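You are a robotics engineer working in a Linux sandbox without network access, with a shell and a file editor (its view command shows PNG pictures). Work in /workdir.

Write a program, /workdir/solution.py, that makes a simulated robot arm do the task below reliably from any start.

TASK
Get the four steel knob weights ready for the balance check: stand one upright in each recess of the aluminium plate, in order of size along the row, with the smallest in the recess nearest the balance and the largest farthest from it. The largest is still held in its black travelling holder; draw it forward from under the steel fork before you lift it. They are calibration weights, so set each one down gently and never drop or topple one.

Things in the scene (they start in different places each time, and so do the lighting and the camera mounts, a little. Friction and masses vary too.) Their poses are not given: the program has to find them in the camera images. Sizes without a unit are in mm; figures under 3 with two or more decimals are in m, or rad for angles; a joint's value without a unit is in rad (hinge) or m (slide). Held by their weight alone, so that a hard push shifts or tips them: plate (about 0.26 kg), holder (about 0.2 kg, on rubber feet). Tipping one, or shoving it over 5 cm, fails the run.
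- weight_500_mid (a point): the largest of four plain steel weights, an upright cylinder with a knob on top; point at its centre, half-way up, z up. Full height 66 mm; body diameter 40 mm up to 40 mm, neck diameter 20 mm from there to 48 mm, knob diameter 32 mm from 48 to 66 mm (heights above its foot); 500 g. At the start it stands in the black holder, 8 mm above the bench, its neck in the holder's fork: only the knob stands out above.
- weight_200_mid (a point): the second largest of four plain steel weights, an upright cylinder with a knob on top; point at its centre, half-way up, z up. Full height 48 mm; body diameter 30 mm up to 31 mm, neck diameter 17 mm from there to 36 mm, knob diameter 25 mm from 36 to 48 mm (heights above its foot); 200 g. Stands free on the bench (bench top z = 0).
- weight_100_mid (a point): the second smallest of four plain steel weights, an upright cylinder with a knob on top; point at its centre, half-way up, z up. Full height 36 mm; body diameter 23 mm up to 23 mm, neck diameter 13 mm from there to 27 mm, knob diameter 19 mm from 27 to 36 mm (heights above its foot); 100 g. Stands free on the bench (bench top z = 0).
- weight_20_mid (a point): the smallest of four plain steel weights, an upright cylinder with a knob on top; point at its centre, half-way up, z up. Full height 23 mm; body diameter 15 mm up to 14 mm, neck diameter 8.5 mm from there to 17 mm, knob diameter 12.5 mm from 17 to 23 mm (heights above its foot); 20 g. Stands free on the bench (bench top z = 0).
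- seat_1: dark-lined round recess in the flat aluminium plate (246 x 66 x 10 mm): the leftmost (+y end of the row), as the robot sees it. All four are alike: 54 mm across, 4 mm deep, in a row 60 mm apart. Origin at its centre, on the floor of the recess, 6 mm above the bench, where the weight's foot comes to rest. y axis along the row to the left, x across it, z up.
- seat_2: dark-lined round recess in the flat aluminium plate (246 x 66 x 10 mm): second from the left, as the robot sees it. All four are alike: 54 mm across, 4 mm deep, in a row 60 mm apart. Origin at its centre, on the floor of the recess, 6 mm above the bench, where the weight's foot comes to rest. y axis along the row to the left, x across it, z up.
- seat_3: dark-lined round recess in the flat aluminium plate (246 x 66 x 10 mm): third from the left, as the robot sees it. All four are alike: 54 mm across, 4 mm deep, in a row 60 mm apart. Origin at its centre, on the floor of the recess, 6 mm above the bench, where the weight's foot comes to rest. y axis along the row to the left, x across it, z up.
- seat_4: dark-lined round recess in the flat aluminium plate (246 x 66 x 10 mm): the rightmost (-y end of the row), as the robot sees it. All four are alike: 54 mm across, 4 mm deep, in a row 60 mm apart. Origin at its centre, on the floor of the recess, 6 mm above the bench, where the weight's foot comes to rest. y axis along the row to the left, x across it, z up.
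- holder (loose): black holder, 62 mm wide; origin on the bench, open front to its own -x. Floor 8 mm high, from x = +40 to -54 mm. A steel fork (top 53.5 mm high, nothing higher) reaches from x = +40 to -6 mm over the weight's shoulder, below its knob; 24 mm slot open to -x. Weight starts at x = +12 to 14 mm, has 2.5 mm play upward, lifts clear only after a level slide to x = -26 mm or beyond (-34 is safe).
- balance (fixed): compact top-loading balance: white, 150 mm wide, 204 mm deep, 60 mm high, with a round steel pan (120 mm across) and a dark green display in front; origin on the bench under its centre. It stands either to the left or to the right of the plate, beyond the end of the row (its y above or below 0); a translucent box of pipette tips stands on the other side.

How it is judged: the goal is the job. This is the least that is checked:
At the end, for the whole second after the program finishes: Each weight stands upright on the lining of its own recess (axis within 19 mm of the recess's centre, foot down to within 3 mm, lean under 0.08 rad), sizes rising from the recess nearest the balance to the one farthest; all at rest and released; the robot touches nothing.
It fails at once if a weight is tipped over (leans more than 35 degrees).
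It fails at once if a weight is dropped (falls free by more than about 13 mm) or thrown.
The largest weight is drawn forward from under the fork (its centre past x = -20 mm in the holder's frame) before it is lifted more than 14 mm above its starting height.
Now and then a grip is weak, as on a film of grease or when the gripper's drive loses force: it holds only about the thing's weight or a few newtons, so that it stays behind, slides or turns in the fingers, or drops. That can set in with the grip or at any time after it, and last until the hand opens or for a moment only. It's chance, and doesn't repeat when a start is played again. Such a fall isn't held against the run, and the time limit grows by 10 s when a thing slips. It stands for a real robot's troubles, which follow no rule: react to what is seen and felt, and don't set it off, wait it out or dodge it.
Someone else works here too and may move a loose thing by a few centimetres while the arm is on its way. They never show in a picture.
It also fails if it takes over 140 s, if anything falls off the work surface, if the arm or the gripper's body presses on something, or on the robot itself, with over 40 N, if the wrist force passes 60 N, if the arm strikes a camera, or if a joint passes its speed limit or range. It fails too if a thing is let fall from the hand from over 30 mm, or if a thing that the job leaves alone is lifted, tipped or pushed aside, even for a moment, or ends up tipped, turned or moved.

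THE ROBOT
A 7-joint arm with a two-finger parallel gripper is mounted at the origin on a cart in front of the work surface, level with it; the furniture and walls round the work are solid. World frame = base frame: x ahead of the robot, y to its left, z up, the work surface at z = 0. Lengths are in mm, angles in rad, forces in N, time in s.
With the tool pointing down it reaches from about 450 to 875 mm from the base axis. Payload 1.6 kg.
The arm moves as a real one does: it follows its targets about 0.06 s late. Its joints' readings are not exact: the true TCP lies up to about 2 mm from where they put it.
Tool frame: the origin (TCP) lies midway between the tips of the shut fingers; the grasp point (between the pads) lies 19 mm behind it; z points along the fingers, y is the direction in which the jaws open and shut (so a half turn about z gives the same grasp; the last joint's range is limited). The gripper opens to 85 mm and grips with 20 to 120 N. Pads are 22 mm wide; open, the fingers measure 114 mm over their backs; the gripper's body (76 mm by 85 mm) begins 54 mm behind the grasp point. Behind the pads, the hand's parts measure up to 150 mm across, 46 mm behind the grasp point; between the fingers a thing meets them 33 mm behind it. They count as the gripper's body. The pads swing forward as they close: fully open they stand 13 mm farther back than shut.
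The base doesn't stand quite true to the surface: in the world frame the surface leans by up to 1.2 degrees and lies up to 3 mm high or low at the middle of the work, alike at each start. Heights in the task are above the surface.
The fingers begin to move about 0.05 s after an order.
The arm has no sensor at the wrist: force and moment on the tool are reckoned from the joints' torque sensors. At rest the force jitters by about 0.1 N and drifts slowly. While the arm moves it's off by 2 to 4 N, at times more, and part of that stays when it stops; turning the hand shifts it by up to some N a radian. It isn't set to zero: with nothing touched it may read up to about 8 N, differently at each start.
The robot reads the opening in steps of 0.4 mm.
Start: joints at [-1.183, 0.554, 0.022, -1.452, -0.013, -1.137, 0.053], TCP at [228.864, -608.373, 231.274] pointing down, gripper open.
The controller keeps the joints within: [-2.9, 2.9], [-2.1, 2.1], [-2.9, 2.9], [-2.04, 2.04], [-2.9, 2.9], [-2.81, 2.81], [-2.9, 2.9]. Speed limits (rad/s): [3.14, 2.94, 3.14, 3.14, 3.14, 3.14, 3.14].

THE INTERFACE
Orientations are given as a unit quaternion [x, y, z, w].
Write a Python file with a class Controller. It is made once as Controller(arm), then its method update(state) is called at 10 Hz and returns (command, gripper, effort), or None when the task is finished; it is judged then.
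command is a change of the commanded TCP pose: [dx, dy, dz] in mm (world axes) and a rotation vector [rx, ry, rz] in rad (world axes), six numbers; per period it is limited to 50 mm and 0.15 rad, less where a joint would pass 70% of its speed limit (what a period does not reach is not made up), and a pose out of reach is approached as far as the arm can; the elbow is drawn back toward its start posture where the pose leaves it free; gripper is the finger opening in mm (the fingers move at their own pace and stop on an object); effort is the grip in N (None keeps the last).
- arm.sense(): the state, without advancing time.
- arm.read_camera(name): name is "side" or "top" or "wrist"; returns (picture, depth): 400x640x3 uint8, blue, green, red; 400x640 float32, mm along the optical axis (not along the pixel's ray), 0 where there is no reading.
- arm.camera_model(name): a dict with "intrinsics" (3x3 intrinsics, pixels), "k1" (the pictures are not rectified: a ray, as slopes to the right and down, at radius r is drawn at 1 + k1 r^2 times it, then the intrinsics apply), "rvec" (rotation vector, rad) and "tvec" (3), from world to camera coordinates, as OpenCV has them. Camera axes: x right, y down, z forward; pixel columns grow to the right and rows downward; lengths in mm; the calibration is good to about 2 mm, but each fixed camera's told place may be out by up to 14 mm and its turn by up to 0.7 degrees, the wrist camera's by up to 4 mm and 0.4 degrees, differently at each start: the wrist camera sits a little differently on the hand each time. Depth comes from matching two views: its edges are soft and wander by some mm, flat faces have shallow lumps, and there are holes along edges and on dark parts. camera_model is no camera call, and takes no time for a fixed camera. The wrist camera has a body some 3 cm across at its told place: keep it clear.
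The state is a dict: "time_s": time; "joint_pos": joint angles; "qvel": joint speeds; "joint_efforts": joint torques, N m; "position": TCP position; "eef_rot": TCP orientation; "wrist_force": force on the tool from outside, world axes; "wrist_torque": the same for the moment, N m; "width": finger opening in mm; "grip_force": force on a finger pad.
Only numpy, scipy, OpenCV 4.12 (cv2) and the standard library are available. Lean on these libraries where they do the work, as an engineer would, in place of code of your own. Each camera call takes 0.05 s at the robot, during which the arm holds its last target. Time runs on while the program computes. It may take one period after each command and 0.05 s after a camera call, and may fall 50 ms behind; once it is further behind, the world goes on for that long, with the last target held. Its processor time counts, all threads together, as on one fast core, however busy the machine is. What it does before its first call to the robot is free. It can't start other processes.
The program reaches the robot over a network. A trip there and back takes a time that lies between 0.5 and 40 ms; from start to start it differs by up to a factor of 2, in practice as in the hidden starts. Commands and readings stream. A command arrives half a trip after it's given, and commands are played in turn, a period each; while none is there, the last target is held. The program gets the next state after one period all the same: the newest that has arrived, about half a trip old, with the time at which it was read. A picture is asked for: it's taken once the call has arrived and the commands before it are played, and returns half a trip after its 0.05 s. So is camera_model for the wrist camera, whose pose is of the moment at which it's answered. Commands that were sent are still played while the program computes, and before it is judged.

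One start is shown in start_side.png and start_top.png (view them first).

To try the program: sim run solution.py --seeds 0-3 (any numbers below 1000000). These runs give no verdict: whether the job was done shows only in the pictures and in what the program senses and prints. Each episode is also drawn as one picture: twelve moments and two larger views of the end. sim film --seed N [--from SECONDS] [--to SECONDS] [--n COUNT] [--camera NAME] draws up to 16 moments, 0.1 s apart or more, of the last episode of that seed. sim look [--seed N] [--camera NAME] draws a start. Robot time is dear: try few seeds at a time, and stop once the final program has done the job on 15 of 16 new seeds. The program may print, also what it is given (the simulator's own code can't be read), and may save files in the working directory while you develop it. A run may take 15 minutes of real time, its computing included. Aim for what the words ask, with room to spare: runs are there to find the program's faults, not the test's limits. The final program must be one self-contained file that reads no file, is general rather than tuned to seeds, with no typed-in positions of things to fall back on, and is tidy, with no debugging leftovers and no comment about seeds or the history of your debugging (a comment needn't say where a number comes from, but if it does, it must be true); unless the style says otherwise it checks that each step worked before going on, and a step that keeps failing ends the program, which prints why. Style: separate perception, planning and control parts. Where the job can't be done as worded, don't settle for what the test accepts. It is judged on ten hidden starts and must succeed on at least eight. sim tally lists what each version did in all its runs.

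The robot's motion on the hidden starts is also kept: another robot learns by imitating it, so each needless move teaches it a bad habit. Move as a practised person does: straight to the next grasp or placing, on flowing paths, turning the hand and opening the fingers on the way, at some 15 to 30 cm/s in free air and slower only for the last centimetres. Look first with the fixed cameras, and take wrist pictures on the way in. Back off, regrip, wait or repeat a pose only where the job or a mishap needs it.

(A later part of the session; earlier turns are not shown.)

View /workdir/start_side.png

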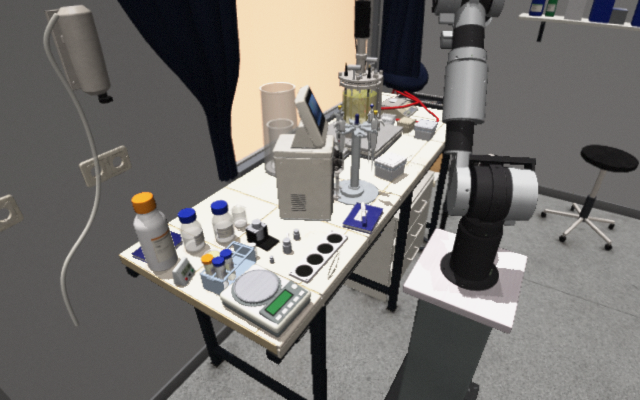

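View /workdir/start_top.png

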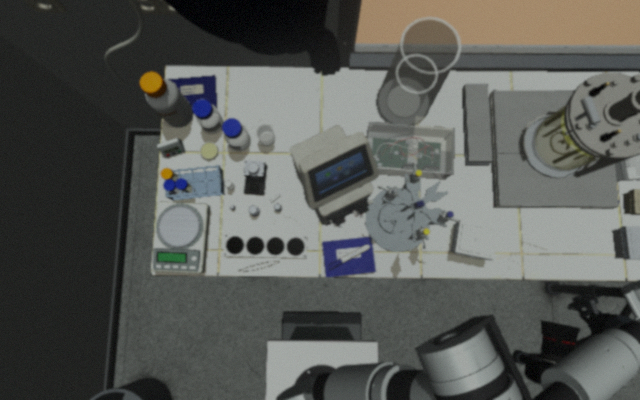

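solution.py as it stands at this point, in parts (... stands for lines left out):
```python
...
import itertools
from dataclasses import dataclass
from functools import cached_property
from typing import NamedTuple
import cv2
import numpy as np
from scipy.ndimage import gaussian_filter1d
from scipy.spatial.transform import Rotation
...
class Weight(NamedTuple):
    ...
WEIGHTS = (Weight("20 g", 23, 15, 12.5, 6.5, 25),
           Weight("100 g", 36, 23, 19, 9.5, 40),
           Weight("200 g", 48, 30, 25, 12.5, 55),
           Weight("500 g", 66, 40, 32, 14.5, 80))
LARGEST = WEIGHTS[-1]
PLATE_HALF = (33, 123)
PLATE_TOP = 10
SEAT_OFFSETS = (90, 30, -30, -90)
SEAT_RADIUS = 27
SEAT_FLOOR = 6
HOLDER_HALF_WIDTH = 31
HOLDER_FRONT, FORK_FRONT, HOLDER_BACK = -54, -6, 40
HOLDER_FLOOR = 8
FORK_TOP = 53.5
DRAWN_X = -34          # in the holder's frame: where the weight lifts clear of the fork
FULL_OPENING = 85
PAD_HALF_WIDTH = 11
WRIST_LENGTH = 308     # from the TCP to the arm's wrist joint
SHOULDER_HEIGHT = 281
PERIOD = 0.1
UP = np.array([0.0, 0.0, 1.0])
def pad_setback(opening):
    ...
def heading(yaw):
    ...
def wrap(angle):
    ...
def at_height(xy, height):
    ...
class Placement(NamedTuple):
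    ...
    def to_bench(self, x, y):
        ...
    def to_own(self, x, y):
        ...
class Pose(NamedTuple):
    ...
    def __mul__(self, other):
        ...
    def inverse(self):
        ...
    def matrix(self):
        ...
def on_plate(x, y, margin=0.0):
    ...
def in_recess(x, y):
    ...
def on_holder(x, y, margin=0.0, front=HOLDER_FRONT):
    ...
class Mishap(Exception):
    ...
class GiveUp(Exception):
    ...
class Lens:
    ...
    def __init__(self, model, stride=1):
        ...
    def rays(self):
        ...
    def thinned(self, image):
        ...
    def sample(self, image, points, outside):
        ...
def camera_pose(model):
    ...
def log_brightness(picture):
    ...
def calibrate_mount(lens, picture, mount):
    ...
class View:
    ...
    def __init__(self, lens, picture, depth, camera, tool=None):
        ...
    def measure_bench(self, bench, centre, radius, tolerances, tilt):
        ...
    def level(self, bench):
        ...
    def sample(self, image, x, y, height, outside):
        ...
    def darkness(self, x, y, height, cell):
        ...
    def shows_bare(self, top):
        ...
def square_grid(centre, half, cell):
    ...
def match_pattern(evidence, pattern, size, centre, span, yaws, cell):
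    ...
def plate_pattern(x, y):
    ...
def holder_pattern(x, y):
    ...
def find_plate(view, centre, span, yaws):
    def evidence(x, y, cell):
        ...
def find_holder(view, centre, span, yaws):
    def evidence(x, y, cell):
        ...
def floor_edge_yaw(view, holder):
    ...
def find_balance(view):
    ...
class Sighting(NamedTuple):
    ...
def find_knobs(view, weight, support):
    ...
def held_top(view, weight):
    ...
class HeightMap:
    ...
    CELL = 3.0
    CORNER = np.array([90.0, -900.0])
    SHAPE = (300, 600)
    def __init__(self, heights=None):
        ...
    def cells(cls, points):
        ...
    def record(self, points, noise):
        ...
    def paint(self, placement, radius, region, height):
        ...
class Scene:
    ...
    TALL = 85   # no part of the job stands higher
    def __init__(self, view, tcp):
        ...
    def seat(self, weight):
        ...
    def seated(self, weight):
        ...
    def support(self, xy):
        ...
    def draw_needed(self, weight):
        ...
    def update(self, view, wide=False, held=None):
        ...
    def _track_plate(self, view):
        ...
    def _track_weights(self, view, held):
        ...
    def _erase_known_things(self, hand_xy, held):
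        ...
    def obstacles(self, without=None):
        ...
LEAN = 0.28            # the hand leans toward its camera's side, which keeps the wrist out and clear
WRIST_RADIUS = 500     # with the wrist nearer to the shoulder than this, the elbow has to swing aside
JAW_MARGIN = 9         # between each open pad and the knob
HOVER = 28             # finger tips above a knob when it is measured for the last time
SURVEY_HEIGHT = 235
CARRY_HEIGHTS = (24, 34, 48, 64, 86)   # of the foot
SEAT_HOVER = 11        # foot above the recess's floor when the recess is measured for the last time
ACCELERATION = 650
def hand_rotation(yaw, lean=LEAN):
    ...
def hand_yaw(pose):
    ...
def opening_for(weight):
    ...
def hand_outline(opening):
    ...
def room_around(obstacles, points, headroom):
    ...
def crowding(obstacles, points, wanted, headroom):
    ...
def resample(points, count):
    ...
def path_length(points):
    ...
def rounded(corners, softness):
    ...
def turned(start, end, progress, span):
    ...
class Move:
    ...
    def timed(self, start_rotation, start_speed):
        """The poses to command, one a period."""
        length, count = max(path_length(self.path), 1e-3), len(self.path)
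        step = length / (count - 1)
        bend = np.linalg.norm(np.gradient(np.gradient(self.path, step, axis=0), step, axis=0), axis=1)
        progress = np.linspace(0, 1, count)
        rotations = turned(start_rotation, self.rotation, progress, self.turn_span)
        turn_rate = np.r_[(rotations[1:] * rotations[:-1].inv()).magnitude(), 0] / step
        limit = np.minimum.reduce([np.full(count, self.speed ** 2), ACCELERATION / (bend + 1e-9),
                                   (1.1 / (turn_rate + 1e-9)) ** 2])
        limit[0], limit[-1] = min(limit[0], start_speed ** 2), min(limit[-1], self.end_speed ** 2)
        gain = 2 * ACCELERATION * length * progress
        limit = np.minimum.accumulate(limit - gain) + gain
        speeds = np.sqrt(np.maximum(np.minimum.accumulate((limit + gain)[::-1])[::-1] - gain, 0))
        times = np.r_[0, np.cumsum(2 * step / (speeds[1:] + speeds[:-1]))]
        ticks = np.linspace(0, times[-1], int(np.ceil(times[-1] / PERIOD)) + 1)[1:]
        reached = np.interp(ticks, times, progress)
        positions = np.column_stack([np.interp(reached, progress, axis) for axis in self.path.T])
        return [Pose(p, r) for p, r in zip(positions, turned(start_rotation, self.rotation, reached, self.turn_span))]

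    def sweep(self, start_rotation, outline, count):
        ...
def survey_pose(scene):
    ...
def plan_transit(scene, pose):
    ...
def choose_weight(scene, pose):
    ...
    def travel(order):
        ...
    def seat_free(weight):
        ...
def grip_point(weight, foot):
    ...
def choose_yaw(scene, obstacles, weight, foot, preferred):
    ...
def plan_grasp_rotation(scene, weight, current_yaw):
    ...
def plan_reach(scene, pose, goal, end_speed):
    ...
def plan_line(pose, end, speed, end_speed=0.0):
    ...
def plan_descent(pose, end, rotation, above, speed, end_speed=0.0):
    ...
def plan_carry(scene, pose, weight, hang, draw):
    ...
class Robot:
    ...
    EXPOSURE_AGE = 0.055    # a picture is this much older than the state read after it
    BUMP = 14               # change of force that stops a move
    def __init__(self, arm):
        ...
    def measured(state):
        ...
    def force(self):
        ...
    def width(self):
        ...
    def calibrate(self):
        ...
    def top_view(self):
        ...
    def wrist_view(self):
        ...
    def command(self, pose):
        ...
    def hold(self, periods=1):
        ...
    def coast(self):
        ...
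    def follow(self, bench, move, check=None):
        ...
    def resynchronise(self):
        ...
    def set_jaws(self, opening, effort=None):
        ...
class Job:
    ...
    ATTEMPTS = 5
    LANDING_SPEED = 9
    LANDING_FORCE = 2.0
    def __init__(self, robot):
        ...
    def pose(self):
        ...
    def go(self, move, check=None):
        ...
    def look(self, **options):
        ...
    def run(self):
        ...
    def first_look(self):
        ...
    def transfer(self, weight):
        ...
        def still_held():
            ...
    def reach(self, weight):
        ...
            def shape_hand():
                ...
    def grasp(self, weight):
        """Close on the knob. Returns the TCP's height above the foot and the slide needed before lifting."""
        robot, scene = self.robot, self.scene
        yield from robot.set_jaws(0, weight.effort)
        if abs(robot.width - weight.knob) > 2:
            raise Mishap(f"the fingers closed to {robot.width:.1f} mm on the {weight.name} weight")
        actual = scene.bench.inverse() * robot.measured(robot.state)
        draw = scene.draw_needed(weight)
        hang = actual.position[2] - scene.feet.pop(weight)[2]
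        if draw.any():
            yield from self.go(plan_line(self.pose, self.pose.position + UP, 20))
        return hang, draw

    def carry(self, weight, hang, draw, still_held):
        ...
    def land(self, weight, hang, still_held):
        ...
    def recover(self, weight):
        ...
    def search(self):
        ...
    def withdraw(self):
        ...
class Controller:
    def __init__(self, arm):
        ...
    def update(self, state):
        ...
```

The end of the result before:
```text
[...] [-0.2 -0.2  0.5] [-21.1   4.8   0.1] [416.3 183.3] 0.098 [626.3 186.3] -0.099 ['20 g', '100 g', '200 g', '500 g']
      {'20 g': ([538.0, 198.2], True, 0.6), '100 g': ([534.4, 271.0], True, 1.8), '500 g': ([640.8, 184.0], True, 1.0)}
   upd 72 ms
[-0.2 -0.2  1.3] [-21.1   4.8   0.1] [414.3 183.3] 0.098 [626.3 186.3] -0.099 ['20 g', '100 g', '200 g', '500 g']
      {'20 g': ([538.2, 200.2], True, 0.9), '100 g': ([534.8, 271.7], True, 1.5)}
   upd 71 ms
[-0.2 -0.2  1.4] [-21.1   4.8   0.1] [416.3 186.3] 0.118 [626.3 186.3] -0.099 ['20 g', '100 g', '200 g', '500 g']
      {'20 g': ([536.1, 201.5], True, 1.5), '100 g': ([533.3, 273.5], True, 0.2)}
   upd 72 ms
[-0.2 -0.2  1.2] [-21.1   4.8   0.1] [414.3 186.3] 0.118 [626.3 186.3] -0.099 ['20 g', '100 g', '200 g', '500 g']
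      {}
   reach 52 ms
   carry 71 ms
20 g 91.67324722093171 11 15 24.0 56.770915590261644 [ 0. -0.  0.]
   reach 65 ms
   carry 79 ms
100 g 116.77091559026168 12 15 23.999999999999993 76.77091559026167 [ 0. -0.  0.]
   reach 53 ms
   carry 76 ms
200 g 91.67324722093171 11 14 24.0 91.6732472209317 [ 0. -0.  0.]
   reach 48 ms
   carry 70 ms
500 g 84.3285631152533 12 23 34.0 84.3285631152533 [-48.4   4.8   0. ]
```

```bash
cd /workdir; cat > dev/head.py <<'E'

import pickle as _p, os as _os, time as _t, sys as _sys
_C=Controller
class _Arm:
    def __init__(s,arm,f): s.a=arm; s.f=f
    def _r(s,k,v): _p.dump((k,v),s.f); s.f.flush(); return v
    def sense(s): return s._r('sense',s.a.sense())
    def camera_model(s,n): return s._r('model',s.a.camera_model(n))
    def read_camera(s,n): return s._r('pic',s.a.read_camera(n))
class Controller:
    def __init__(s,arm):
        n='/workdir/data/r%d.pkl'%_os.getpid(); print(n)
        s.f=open(n,'wb'); s.c=_C(_Arm(arm,s.f))
    def update(s,st):
        _p.dump(('state',st),s.f); t=_t.process_time()
        c=s.c.update(st)
        g=s.c.steps; names=[]
        while g is not None and g.gi_frame is not None: names.append(g.gi_code.co_name); g=g.gi_yieldfrom
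        _p.dump(('cmd',(c,s.c.robot.target.position,'/'.join(names[1:]),_t.process_time()-t)),s.f); s.f.flush()
        return c
E
cat > dev/go.sh <<'E'
cd /workdir; cat solution.py ${EXTRA} dev/head.py > dev/rec.py; sim run dev/rec.py --seeds $1
E
cat > dev/show.py <<'E'
import sys,pickle,numpy as np
np.set_printoptions(precision=1,suppress=True,linewidth=200,floatmode='fixed')
def load(n):
    f=open('/workdir/data/r%s.pkl'%n,'rb');o=[]
    try:
        while 1:o.append(pickle.load(f))
    except Exception: return o
if __name__=='__main__':
    a,b=(float(sys.argv[2]),float(sys.argv[3])) if len(sys.argv)>2 else (0,999)
    pic='';last=0
    for k,v in load(sys.argv[1]):
        if k=='state':st=v
        if k=='pic':pic='PIC'
        if k=='cmd':
            if a<=st['time_s']<=b and v[0] is not None: print('%6.2f'%st['time_s'],st['position'],v[1]-st['position'],'v%3.0f'%(10*np.linalg.norm(v[0][0][:3])),'F',st['wrist_force'],'w%.1f/%.0f g%.0f'%(st['width'],v[0][1],st['grip_force']),'q3,4 %.2f %.2f'%tuple(st['joint_pos'][2:4]),v[2],pic,'%.0fms'%(1000*v[3]) if v[3]>.02 else '')
            pic=''
E
bash dev/go.sh 0-1
```

```text
seed 0: ran (20.32 s, 0.07 s of it while the program computed)
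  peaks (forces smoothed over 0.04 s; joint_speed as a share of its limit): {'wrist_N': 1.97, 'joint_speed': 0.2}
  printed:
    /workdir/data/r1630.pkl
    6.1 s: the fingers closed to 10.3 mm on the 20 g weight
    9.0 s: the fingers closed to 10.3 mm on the 20 g weight
    11.8 s: the fingers closed to 10.3 mm on the 20 g weight
    14.7 s: the fingers closed to 10.3 mm on the 20 g weight
    17.6 s: the fingers closed to 10.3 mm on the 20 g weight
    Stopped: after 5 attempts, the fingers closed to 10.3 mm on the 20 g weight
seed 1: ran (19.67 s, 0.06 s of it while the program computed)
  peaks (forces smoothed over 0.04 s; joint_speed as a share of its limit): {'wrist_N': 5.78, 'joint_speed': 0.24}
  printed:
    /workdir/data/r1632.pkl
    6.1 s: the fingers closed to 22.4 mm on the 200 g weight
    8.9 s: the fingers closed to 22.4 mm on the 200 g weight
    11.6 s: the fingers closed to 22.4 mm on the 200 g weight
    14.4 s: the fingers closed to 22.4 mm on the 200 g weight
    17.1 s: the fingers closed to 22.4 mm on the 200 g weight
    Stopped: after 5 attempts, the fingers closed to 22.4 mm on the 200 g weight
seed 0 drawn, picture: /workdir/pics/film_9_0.png
seed 1 drawn, picture: /workdir/pics/film_9_1.png
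2 run
```

```bash
cd /workdir; python3 dev/show.py 1630 0 7; python3 dev/show.py 1632 4 7
```

View /workdir/pics/film_9_1.png

```text
  0.02 [ 228.7 -607.9  230.9] [0.9 2.6 1.6] v 32 F [ 2.3  3.1 -5.1] w85.4/85 g0 q3,4 0.02 -1.45 follow PIC 741ms
  0.34 [ 228.7 -607.8  231.2] [ 3.6 10.0  6.0] v 93 F [ 1.5  2.2 -5.4] w85.1/85 g0 q3,4 0.02 -1.45 follow  
  0.44 [ 229.8 -604.7  233.1] [ 7.0 19.5 12.0] v156 F [ 1.4  1.7 -6.4] w85.1/85 g0 q3,4 0.02 -1.46 follow  
  0.54 [ 232.8 -595.5  238.4] [10.4 28.0 17.7] v218 F [ 0.7  1.4 -6.1] w85.1/85 g0 q3,4 0.02 -1.47 follow  
  0.64 [ 238.0 -581.1  247.7] [13.2 36.3 22.5] v278 F [ 1.5  2.4 -5.4] w85.1/85 g0 q3,4 0.02 -1.50 follow  
  0.74 [ 244.8 -562.0  260.1] [14.9 41.1 24.9] v294 F [ 1.1  2.4 -6.2] w85.1/85 g0 q3,4 0.02 -1.52 follow  
  0.84 [ 252.5 -539.0  275.0] [15.7 41.9 24.8] v294 F [ 1.1  2.0 -6.3] w85.1/85 g0 q3,4 0.02 -1.55 follow  
  0.94 [ 261.7 -514.6  290.6] [14.9 41.6 23.8] v294 F [ 1.2  2.1 -5.4] w85.1/85 g0 q3,4 0.03 -1.58 follow  
  1.04 [ 270.4 -490.5  305.7] [14.6 41.8 23.0] v294 F [-0.1  3.2 -5.6] w85.1/85 g0 q3,4 0.04 -1.61 follow  
  1.14 [ 278.8 -466.4  320.1] [14.4 42.5 21.9] v294 F [ 0.5  2.7 -6.0] w85.1/85 g0 q3,4 0.05 -1.63 follow  
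  1.24 [ 287.2 -442.0  334.1] [13.9 43.7 19.9] v294 F [-0.7  3.2 -5.4] w85.1/85 g0 q3,4 0.07 -1.65 follow  
  1.34 [ 295.2 -417.0  347.2] [13.1 45.3 16.7] v293 F [-0.4  2.0 -5.6] w85.1/85 g0 q3,4 0.08 -1.67 follow  
  1.44 [ 302.9 -391.2  358.6] [11.7 46.0 12.2] v281 F [ 0.1  2.2 -5.1] w85.1/85 g0 q3,4 0.10 -1.69 follow  
  1.54 [ 309.8 -364.7  367.7] [10.3 45.5  7.3] v269 F [-1.4  2.0 -5.8] w85.1/85 g0 q3,4 0.12 -1.71 follow  
  1.64 [ 315.5 -338.7  374.1] [ 9.2 45.0  3.3] v260 F [-0.5  2.0 -5.0] w85.1/85 g0 q3,4 0.13 -1.74 follow  
  1.74 [ 320.7 -312.8  377.8] [ 8.2 44.1  0.7] v254 F [-0.7  2.2 -5.7] w85.1/85 g0 q3,4 0.14 -1.76 follow  
  1.84 [ 325.2 -287.4  379.6] [ 7.6 43.5 -0.9] v250 F [-3.5  1.5 -5.7] w85.1/85 g0 q3,4 0.16 -1.79 follow  
  1.94 [ 329.3 -262.5  380.4] [ 7.3 43.0 -1.7] v248 F [-2.8  1.6 -5.5] w85.1/85 g0 q3,4 0.17 -1.82 follow  
  2.04 [ 333.1 -237.9  380.5] [ 7.1 42.9 -2.2] v247 F [-3.1  1.0 -6.0] w85.1/85 g0 q3,4 0.18 -1.84 follow  
  2.14 [ 336.8 -213.4  380.3] [ 7.1 42.9 -2.3] v247 F [-3.4  0.6 -6.1] w85.1/85 g0 q3,4 0.19 -1.86 follow  
  2.24 [ 340.4 -189.1  379.9] [ 7.1 43.2 -2.4] v249 F [-3.6 -0.2 -5.2] w85.1/85 g0 q3,4 0.20 -1.88 follow  
  2.34 [ 344.0 -164.7  379.4] [ 7.2 43.8 -2.5] v253 F [-3.5 -0.7 -6.6] w85.1/85 g0 q3,4 0.22 -1.90 follow  
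  2.44 [ 347.7 -140.0  379.0] [ 7.3 44.6 -2.6] v258 F [-3.8 -1.1 -6.0] w85.1/85 g0 q3,4 0.23 -1.91 follow  
  2.54 [ 351.5 -115.0  378.5] [ 7.7 45.8 -2.9] v266 F [-4.5 -1.6 -5.8] w85.1/85 g0 q3,4 0.24 -1.93 follow  
  2.64 [355.3 -89.4 377.8] [ 8.4 47.4 -3.5] v276 F [-3.4 -2.4 -4.9] w85.1/85 g0 q3,4 0.26 -1.94 follow  
  2.74 [359.1 -62.9 377.0] [10.1 49.3 -4.9] v289 F [-4.8 -2.5 -5.3] w85.1/85 g0 q3,4 0.28 -1.94 follow  
  2.84 [363.9 -35.6 375.8] [12.4 50.1 -7.8] v294 F [-4.4 -4.0 -5.9] w85.1/85 g0 q3,4 0.30 -1.94 follow  
  2.94 [369.7  -7.2 373.7] [ 15.8  48.7 -12.8] v293 F [-3.2 -3.8 -4.0] w85.1/85 g0 q3,4 0.32 -1.95 follow  
  3.04 [376.4  21.4 368.5] [ 20.7  44.9 -18.1] v293 F [-3.7 -2.7 -4.4] w85.1/85 g0 q3,4 0.34 -1.95 follow  
  3.14 [386.1  47.8 360.7] [ 24.9  40.3 -24.2] v293 F [-4.5 -5.6 -4.9] w85.1/85 g0 q3,4 0.36 -1.94 follow  
  3.24 [398.5  71.8 349.4] [ 27.9  35.6 -28.9] v294 F [-3.6 -4.7 -4.6] w85.1/85 g0 q3,4 0.38 -1.94 follow  
  3.34 [412.8  92.8 334.8] [ 29.6  32.0 -31.7] v294 F [-3.8 -5.1 -5.0] w85.1/85 g0 q3,4 0.39 -1.93 follow  
  3.44 [428.4 111.4 318.2] [ 30.4  30.0 -32.9] v294 F [-3.6 -5.0 -4.2] w85.1/85 g0 q3,4 0.40 -1.92 follow  
  3.54 [444.6 128.4 300.6] [ 30.7  29.1 -33.5] v294 F [-2.9 -5.4 -5.4] w85.1/85 g0 q3,4 0.41 -1.90 follow  
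  3.64 [461.1 144.6 282.6] [ 29.1  27.1 -31.9] v263 F [-2.7 -5.7 -6.0] w85.1/85 g0 q3,4 0.41 -1.89 follow  
  3.74 [477.2 161.2 264.6] [ 24.4  21.3 -26.5] v201 F [-3.5 -4.7 -5.3] w85.1/85 g0 q3,4 0.41 -1.87 follow  
  3.84 [491.2 174.9 248.4] [ 18.3  15.1 -18.9] v139 F [-3.0 -5.4 -5.5] w85.1/85 g0 q3,4 0.40 -1.84 follow  
  3.94 [501.6 184.9 236.3] [ 15.8  12.7 -15.5] v139 F [-2.7 -5.2 -5.9] w85.1/85 g0 q3,4 0.39 -1.82 coast PIC 67ms
  4.12 [509.9 191.6 228.1] [ 15.4  13.4 -16.0] v139 F [-3.1 -6.9 -4.7] w85.1/85 g0 q3,4 0.37 -1.81 coast  87ms
  4.22 [519.7 198.9 222.8] [  6.8   6.3 -26.0] v154 F [-1.1 -5.5 -4.2] w85.1/85 g0 q3,4 0.36 -1.79 transfer/reach/follow  63ms
  4.32 [526.9 205.4 210.1] [  1.4   0.0 -34.1] v208 F [-2.2 -3.9 -5.0] w85.1/30 g0 q3,4 0.34 -1.78 transfer/reach/follow  
  4.42 [528.2 204.8 192.5] [  2.1   1.0 -40.1] v237 F [-2.4 -4.9 -4.7] w82.6/30 g0 q3,4 0.32 -1.78 transfer/reach/follow  
  4.52 [529.8 203.8 171.8] [  2.5   2.2 -43.1] v237 F [-2.8 -5.9 -3.8] w69.4/30 g0 q3,4 0.29 -1.78 transfer/reach/follow  
  4.62 [530.9 204.0 147.3] [  3.4   2.3 -42.2] v237 F [-3.6 -5.8 -4.3] w54.8/30 g0 q3,4 0.26 -1.78 transfer/reach/follow  
  4.72 [533.0 205.3 122.6] [  3.2   1.3 -40.4] v230 F [-2.2 -5.4 -4.0] w39.5/30 g0 q3,4 0.23 -1.76 transfer/reach/follow  
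  4.82 [534.6 206.3  98.4] [  2.9   0.4 -34.3] v181 F [-1.4 -5.4 -4.3] w30.6/30 g0 q3,4 0.20 -1.75 transfer/reach/follow  
  4.92 [535.3 206.6  75.4] [  2.7   0.1 -24.0] v127 F [-1.0 -4.6 -4.3] w30.6/30 g0 q3,4 0.17 -1.73 transfer/reach/follow  
  5.02 [535.8 206.6  57.7] [  2.4   0.1 -13.5] v 73 F [-2.3 -4.7 -4.7] w30.6/30 g0 q3,4 0.15 -1.73 transfer/reach/follow  
  5.12 [536.9 205.9  47.6] [  2.3   0.7 -11.1] v 77 F [-2.8 -5.5 -4.4] w30.6/30 g0 q3,4 0.14 -1.73 transfer/reach/follow PIC 106ms
  5.30 [539.2 205.9  43.5] [  1.1   0.6 -14.9] v 80 F [-2.0 -4.8 -3.2] w30.6/30 g0 q3,4 0.13 -1.73 transfer/reach/follow  
  5.40 [541.2 206.4  37.5] [ -0.6  -0.1 -16.8] v 80 F [-2.0 -5.5 -3.9] w30.6/30 g0 q3,4 0.12 -1.72 transfer/reach/follow  
  5.50 [541.3 205.6  27.8] [ -0.7   0.6 -14.3] v 71 F [-2.0 -5.3 -4.5] w30.6/30 g0 q3,4 0.10 -1.72 transfer/reach/follow  
  5.60 [540.7 205.5  18.7] [-0.3  0.7 -7.7] v 25 F [-2.7 -4.6 -3.6] w30.6/30 g0 q3,4 0.09 -1.72 transfer/reach/follow  
  5.70 [540.2 205.3  12.1] [ 0.3  0.8 -1.1] v  0 F [-1.9 -6.0 -5.0] w30.6/0 g0 q3,4 0.09 -1.72 transfer/grasp/set_jaws/hold  
  5.80 [540.1 205.4  10.3] [0.4 0.8 0.7] v  0 F [-2.1 -4.9 -4.2] w28.1/0 g0 q3,4 0.08 -1.72 transfer/grasp/set_jaws/hold  
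  5.90 [540.5 205.7  11.0] [-0.1  0.5 -0.0] v  0 F [-1.7 -5.4 -3.8] w13.5/0 g0 q3,4 0.07 -1.72 transfer/grasp/set_jaws/hold  
  6.00 [540.8 205.8  11.6] [-0.3  0.3 -0.6] v  0 F [-1.6 -5.1 -4.4] w10.3/0 g24 q3,4 0.06 -1.71 transfer/grasp/set_jaws/hold  
  6.10 [540.9 205.8  12.1] [-0.5  0.3 -1.1] v  0 F [-2.0 -4.5 -4.8] w10.3/0 g24 q3,4 0.06 -1.71 recover/hold  
  6.20 [540.9 205.8  11.9] [-0.4  0.3 -1.0] v  0 F [-1.6 -4.8 -4.8] w10.3/0 g24 q3,4 0.05 -1.71 recover/hold  
  6.30 [540.7 205.7  11.6] [-0.3  0.4 -0.7] v  0 F [-1.8 -4.8 -5.0] w10.3/30 g24 q3,4 0.04 -1.71 recover/set_jaws/hold  
  6.40 [540.7 205.7  11.5] [-0.2  0.5 -0.5] v  0 F [-1.6 -4.8 -4.5] w12.8/30 g0 q3,4 0.04 -1.71 recover/set_jaws/hold  
  6.50 [540.7 205.7  11.4] [-0.1  0.5  2.5] v 29 F [-1.5 -4.7 -4.4] w27.4/30 g0 q3,4 0.03 -1.71 recover/follow  
  6.60 [540.6 205.8  11.7] [ 0.0  0.6 11.0] v 88 F [-1.5 -5.0 -4.1] w30.6/30 g0 q3,4 0.03 -1.70 recover/follow  
  6.70 [540.0 205.5  14.4] [ 0.9  1.2 21.9] v137 F [-1.4 -4.3 -5.8] w30.6/30 g0 q3,4 0.02 -1.70 recover/follow  
  6.80 [540.0 205.6  24.5] [ 1.1  1.4 26.1] v142 F [-3.2 -4.8 -5.9] w30.6/30 g0 q3,4 0.02 -1.70 recover/follow  
  6.90 [541.0 206.3  40.2] [ 0.3  1.0 24.6] v142 F [-2.3 -5.9 -2.5] w30.6/30 g0 q3,4 0.02 -1.69 recover/follow  
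  7.00 [541.9 206.9  56.0] [-0.3  0.7 23.1] v142 F [-2.5 -5.2 -5.5] w30.6/30 g0 q3,4 0.01 -1.69 recover/follow  
  4.01 [474.8 212.3 235.2] [ 14.4  13.4 -14.6] v141 F [-3.1  2.9 -1.7] w85.1/85 g0 q3,4 0.38 -1.86 coast PIC 91ms
  4.17 [482.6 219.7 227.6] [ 14.1  14.2 -15.7] v141 F [-3.8  1.5 -0.4] w85.1/85 g0 q3,4 0.37 -1.85 coast  115ms
  4.28 [492.1 228.0 221.6] [  7.6   2.7 -24.7] v156 F [-2.7  2.6 -0.3] w85.1/85 g0 q3,4 0.36 -1.83 transfer/reach/follow  53ms
  4.38 [498.9 233.9 208.6] [  4.8  -7.6 -31.9] v211 F [-3.0  3.3 -1.0] w85.1/43 g0 q3,4 0.34 -1.82 transfer/reach/follow  
  4.47 [502.2 228.6 191.2] [  5.9  -7.2 -37.4] v238 F [-3.3  1.5 -0.7] w81.5/43 g0 q3,4 0.32 -1.82 transfer/reach/follow  
  4.58 [506.7 222.6 170.9] [  6.0  -6.2 -39.9] v238 F [-1.6  2.7  0.6] w68.0/43 g0 q3,4 0.28 -1.83 transfer/reach/follow  
  4.67 [510.0 217.6 147.0] [  7.0  -5.9 -38.1] v230 F [-2.8  2.9 -1.0] w53.8/43 g0 q3,4 0.24 -1.82 transfer/reach/follow  
  4.78 [513.8 213.7 123.2] [  6.2  -5.4 -32.0] v182 F [-2.5  3.9 -1.1] w43.1/43 g0 q3,4 0.19 -1.82 transfer/reach/follow  
  4.88 [517.0 210.2 100.9] [  4.5  -3.6 -22.2] v127 F [-2.4  3.3 -2.1] w43.1/43 g0 q3,4 0.16 -1.81 transfer/reach/follow  
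  4.97 [518.9 207.4  83.9] [  3.1  -1.4 -12.5] v 73 F [-3.0  3.0 -2.9] w43.1/43 g0 q3,4 0.13 -1.81 transfer/reach/follow  
  5.08 [521.2 205.9  74.6] [  0.8   0.0 -10.7] v 76 F [-3.3  2.9 -2.7] w43.1/43 g0 q3,4 0.12 -1.81 transfer/reach/follow PIC 107ms
  5.24 [523.5 205.4  70.7] [ -1.4   0.5 -14.7] v 78 F [-3.2  4.2 -0.9] w43.1/43 g0 q3,4 0.11 -1.81 transfer/reach/follow  
  5.34 [524.0 205.9  64.2] [ -2.0  -0.0 -15.9] v 78 F [-2.9  2.9 -1.2] w43.1/43 g0 q3,4 0.10 -1.81 transfer/reach/follow  
  5.44 [523.1 205.3  54.7] [ -1.1   0.4 -14.2] v 78 F [-3.1  2.4 -1.3] w43.1/43 g0 q3,4 0.08 -1.81 transfer/reach/follow  
  5.54 [522.4 205.2  45.8] [ -0.5   0.3 -12.2] v 69 F [-1.7  3.2 -2.1] w43.1/43 g0 q3,4 0.07 -1.81 transfer/reach/follow  
  5.64 [522.1 205.1  38.0] [-0.2  0.4 -6.9] v 24 F [-3.3  2.8 -2.1] w43.1/43 g0 q3,4 0.06 -1.81 transfer/reach/follow  
  5.74 [521.6 204.7  32.0] [ 0.3  0.8 -0.9] v  0 F [-2.9  2.9 -1.3] w43.1/0 g0 q3,4 0.05 -1.81 transfer/grasp/set_jaws/hold  
  5.84 [520.7 204.2  30.2] [1.1 1.2 0.9] v  0 F [-2.7  2.4 -2.2] w39.5/0 g0 q3,4 0.04 -1.81 transfer/grasp/set_jaws/hold  
  5.94 [521.4 204.6  31.0] [0.5 0.9 0.0] v  0 F [-2.9  3.9 -1.4] w24.6/0 g1 q3,4 0.04 -1.81 transfer/grasp/set_jaws/hold  
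  6.04 [521.7 205.0  31.6] [ 0.2  0.5 -0.5] v  0 F [-3.6  2.9 -4.2] w22.4/0 g54 q3,4 0.03 -1.81 transfer/grasp/set_jaws/hold  
  6.14 [521.8 205.0  31.8] [ 0.1  0.5 -0.7] v  0 F [-3.7  3.1 -4.4] w22.4/0 g54 q3,4 0.02 -1.80 recover/hold  
  6.24 [521.9 205.0  31.7] [-0.0  0.5 -0.6] v  0 F [-3.8  3.1 -4.2] w22.4/0 g54 q3,4 0.02 -1.80 recover/hold  
  6.34 [521.9 205.0  31.5] [-0.1  0.5 -0.5] v  0 F [-4.3  3.4 -4.5] w22.4/43 g54 q3,4 0.01 -1.80 recover/set_jaws/hold  
  6.44 [522.0 205.0  31.5] [-0.1  0.5 -0.4] v  0 F [-4.4  3.4 -2.4] w26.0/43 g0 q3,4 0.00 -1.80 recover/set_jaws/hold  
  6.54 [522.2 205.0  31.7] [-0.3  0.5  2.1] v 27 F [-3.4  3.3 -2.4] w40.6/43 g0 q3,4 -0.00 -1.80 recover/follow  
  6.64 [522.2 205.1  32.0] [-0.2  0.6  9.8] v 81 F [-2.8  3.6 -2.3] w43.1/43 g0 q3,4 -0.01 -1.80 recover/follow  
  6.74 [521.5 204.8  34.9] [ 0.7  1.2 19.7] v129 F [-2.8  2.7 -3.3] w43.1/43 g0 q3,4 -0.01 -1.79 recover/follow  
  6.84 [521.5 204.9  44.7] [ 0.9  1.4 23.6] v136 F [-2.8  3.7 -4.7] w43.1/43 g0 q3,4 -0.02 -1.79 recover/follow  
  6.94 [522.4 205.7  59.6] [ 0.1  0.9 22.3] v136 F [-2.1  3.7 -2.1] w43.1/43 g0 q3,4 -0.02 -1.78 recover/follow
```

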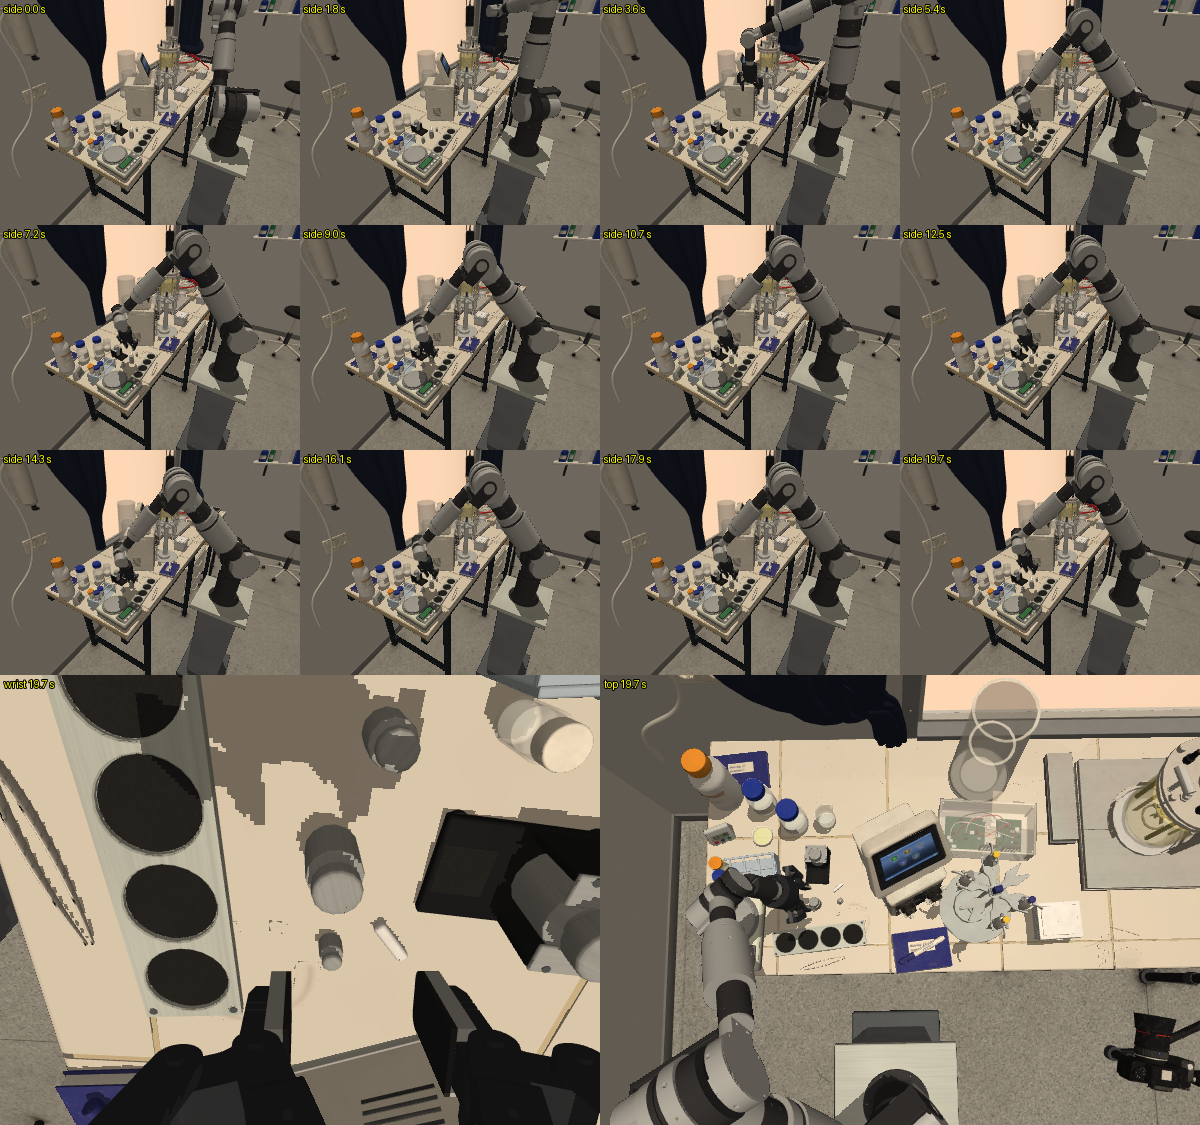

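```bash
cd /workdir; python3 - <<'E'
s=open('solution.py').read()
def rep(a,b,n=1):
    global s
    assert s.count(a)>=1,a
    s=s.replace(a,b)
rep("if abs(robot.width - weight.knob) > 2:","if not -4.5 < robot.width - weight.knob < 1:    # the fingers give a little under load")
rep("(1.1 / (turn_rate + 1e-9)) ** 2])","(1.1 / (turn_rate + 1e-9)) ** 2,\n                                   (self.end_speed + 14 + 7 * length * (1 - progress)) ** 2])")
open('solution.py','w').write(s)
E
bash dev/go.sh 0-1
```

```text
seed 0: ran (27.63 s, 0.08 s of it while the program computed)
  peaks (forces smoothed over 0.04 s; joint_speed as a share of its limit): {'wrist_N': 17.69, 'joint_speed': 0.31}
  printed:
    /workdir/data/r1713.pkl
    top 6.156869888305664 5.668120319033065
    land 1.6000000000000014 0.21107236208098668
    land 0.6999999999999993 0.3100448264650706
    land -0.1999999999999993 0.8103187920512838
    land -1.1000000000000014 10.244688737040942
    top 12.637359619140625 11.666854929203843
    land 1.5999999999999943 0.08415102272929964
    land 0.6999999999999957 0.20624770149928384
    land -0.20000000000000284 0.18550821263864492
    land -1.1000000000000014 -0.4019289902438379
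    land -2.000000000000007 19.023111727436714
    top 9.866275787353516 9.200742741189217
    land 1.5999999999999943 -0.7166988848639662
    land 0.6999999999999886 -0.14375165294839132
    land -0.20000000000000995 0.7043143528230127
    land -1.1000000000000085 4.916506968071386
    top 14.439605712890625 13.604049650376659
    top 14.456714630126953 13.604049650376659
    land 1.5999999999999943 0.5388324489692149
    land 0.6999999999999886 0.29754728355247906
    land -0.20000000000001705 0.3017672760940826
    land -1.1000000000000227 0.06767439536718811
    land -2.0000000000000284 16.335945470459855
seed 1: ran (37.92 s, 0.06 s of it while the program computed)
  peaks (forces smoothed over 0.04 s; joint_speed as a share of its limit): {'wrist_N': 15.61, 'joint_speed': 0.34}
  printed:
    /workdir/data/r1712.pkl
    top 11.349140167236328 11.60076483003838
    land 1.6000000000000583 -0.9229785591949367
    land 0.7000000000000881 -0.0857744014834445
    land -0.19999999999988205 0.3019639395267135
    land -1.0999999999998522 10.797528806986767
    top 5.569816589355469 5.9345071825416085
    land 1.6000000000000298 -0.3985440135063696
    land 0.7000000000000455 -0.4809399782433721
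    land -0.1999999999999389 0.9524170984077389
    land -1.0999999999999233 13.610098706891263
    top 9.533590316772461 9.521469190766076
    land 1.600000000000044 -1.7870156465509144
    land 0.7000000000000668 -0.7574561053895792
    land -0.19999999999991758 -0.7136930698302164
    land -1.099999999999902 4.618234071074852
    22.0 s: the hand met something
    24.5 s: no upright weight of 500 g is in sight
    27.2 s: no upright weight of 500 g is in sight
    29.8 s: no upright weight of 500 g is in sight
    32.4 s: no upright weight of 500 g is in sight
    35.1 s: no upright weight of 500 g is in sight
    Stopped: after 5 attempts, no upright weight of 500 g is in sight
seed 0 drawn, picture: /workdir/pics/film_11_0.png
seed 1 drawn, picture: /workdir/pics/film_11_1.png
2 run
```

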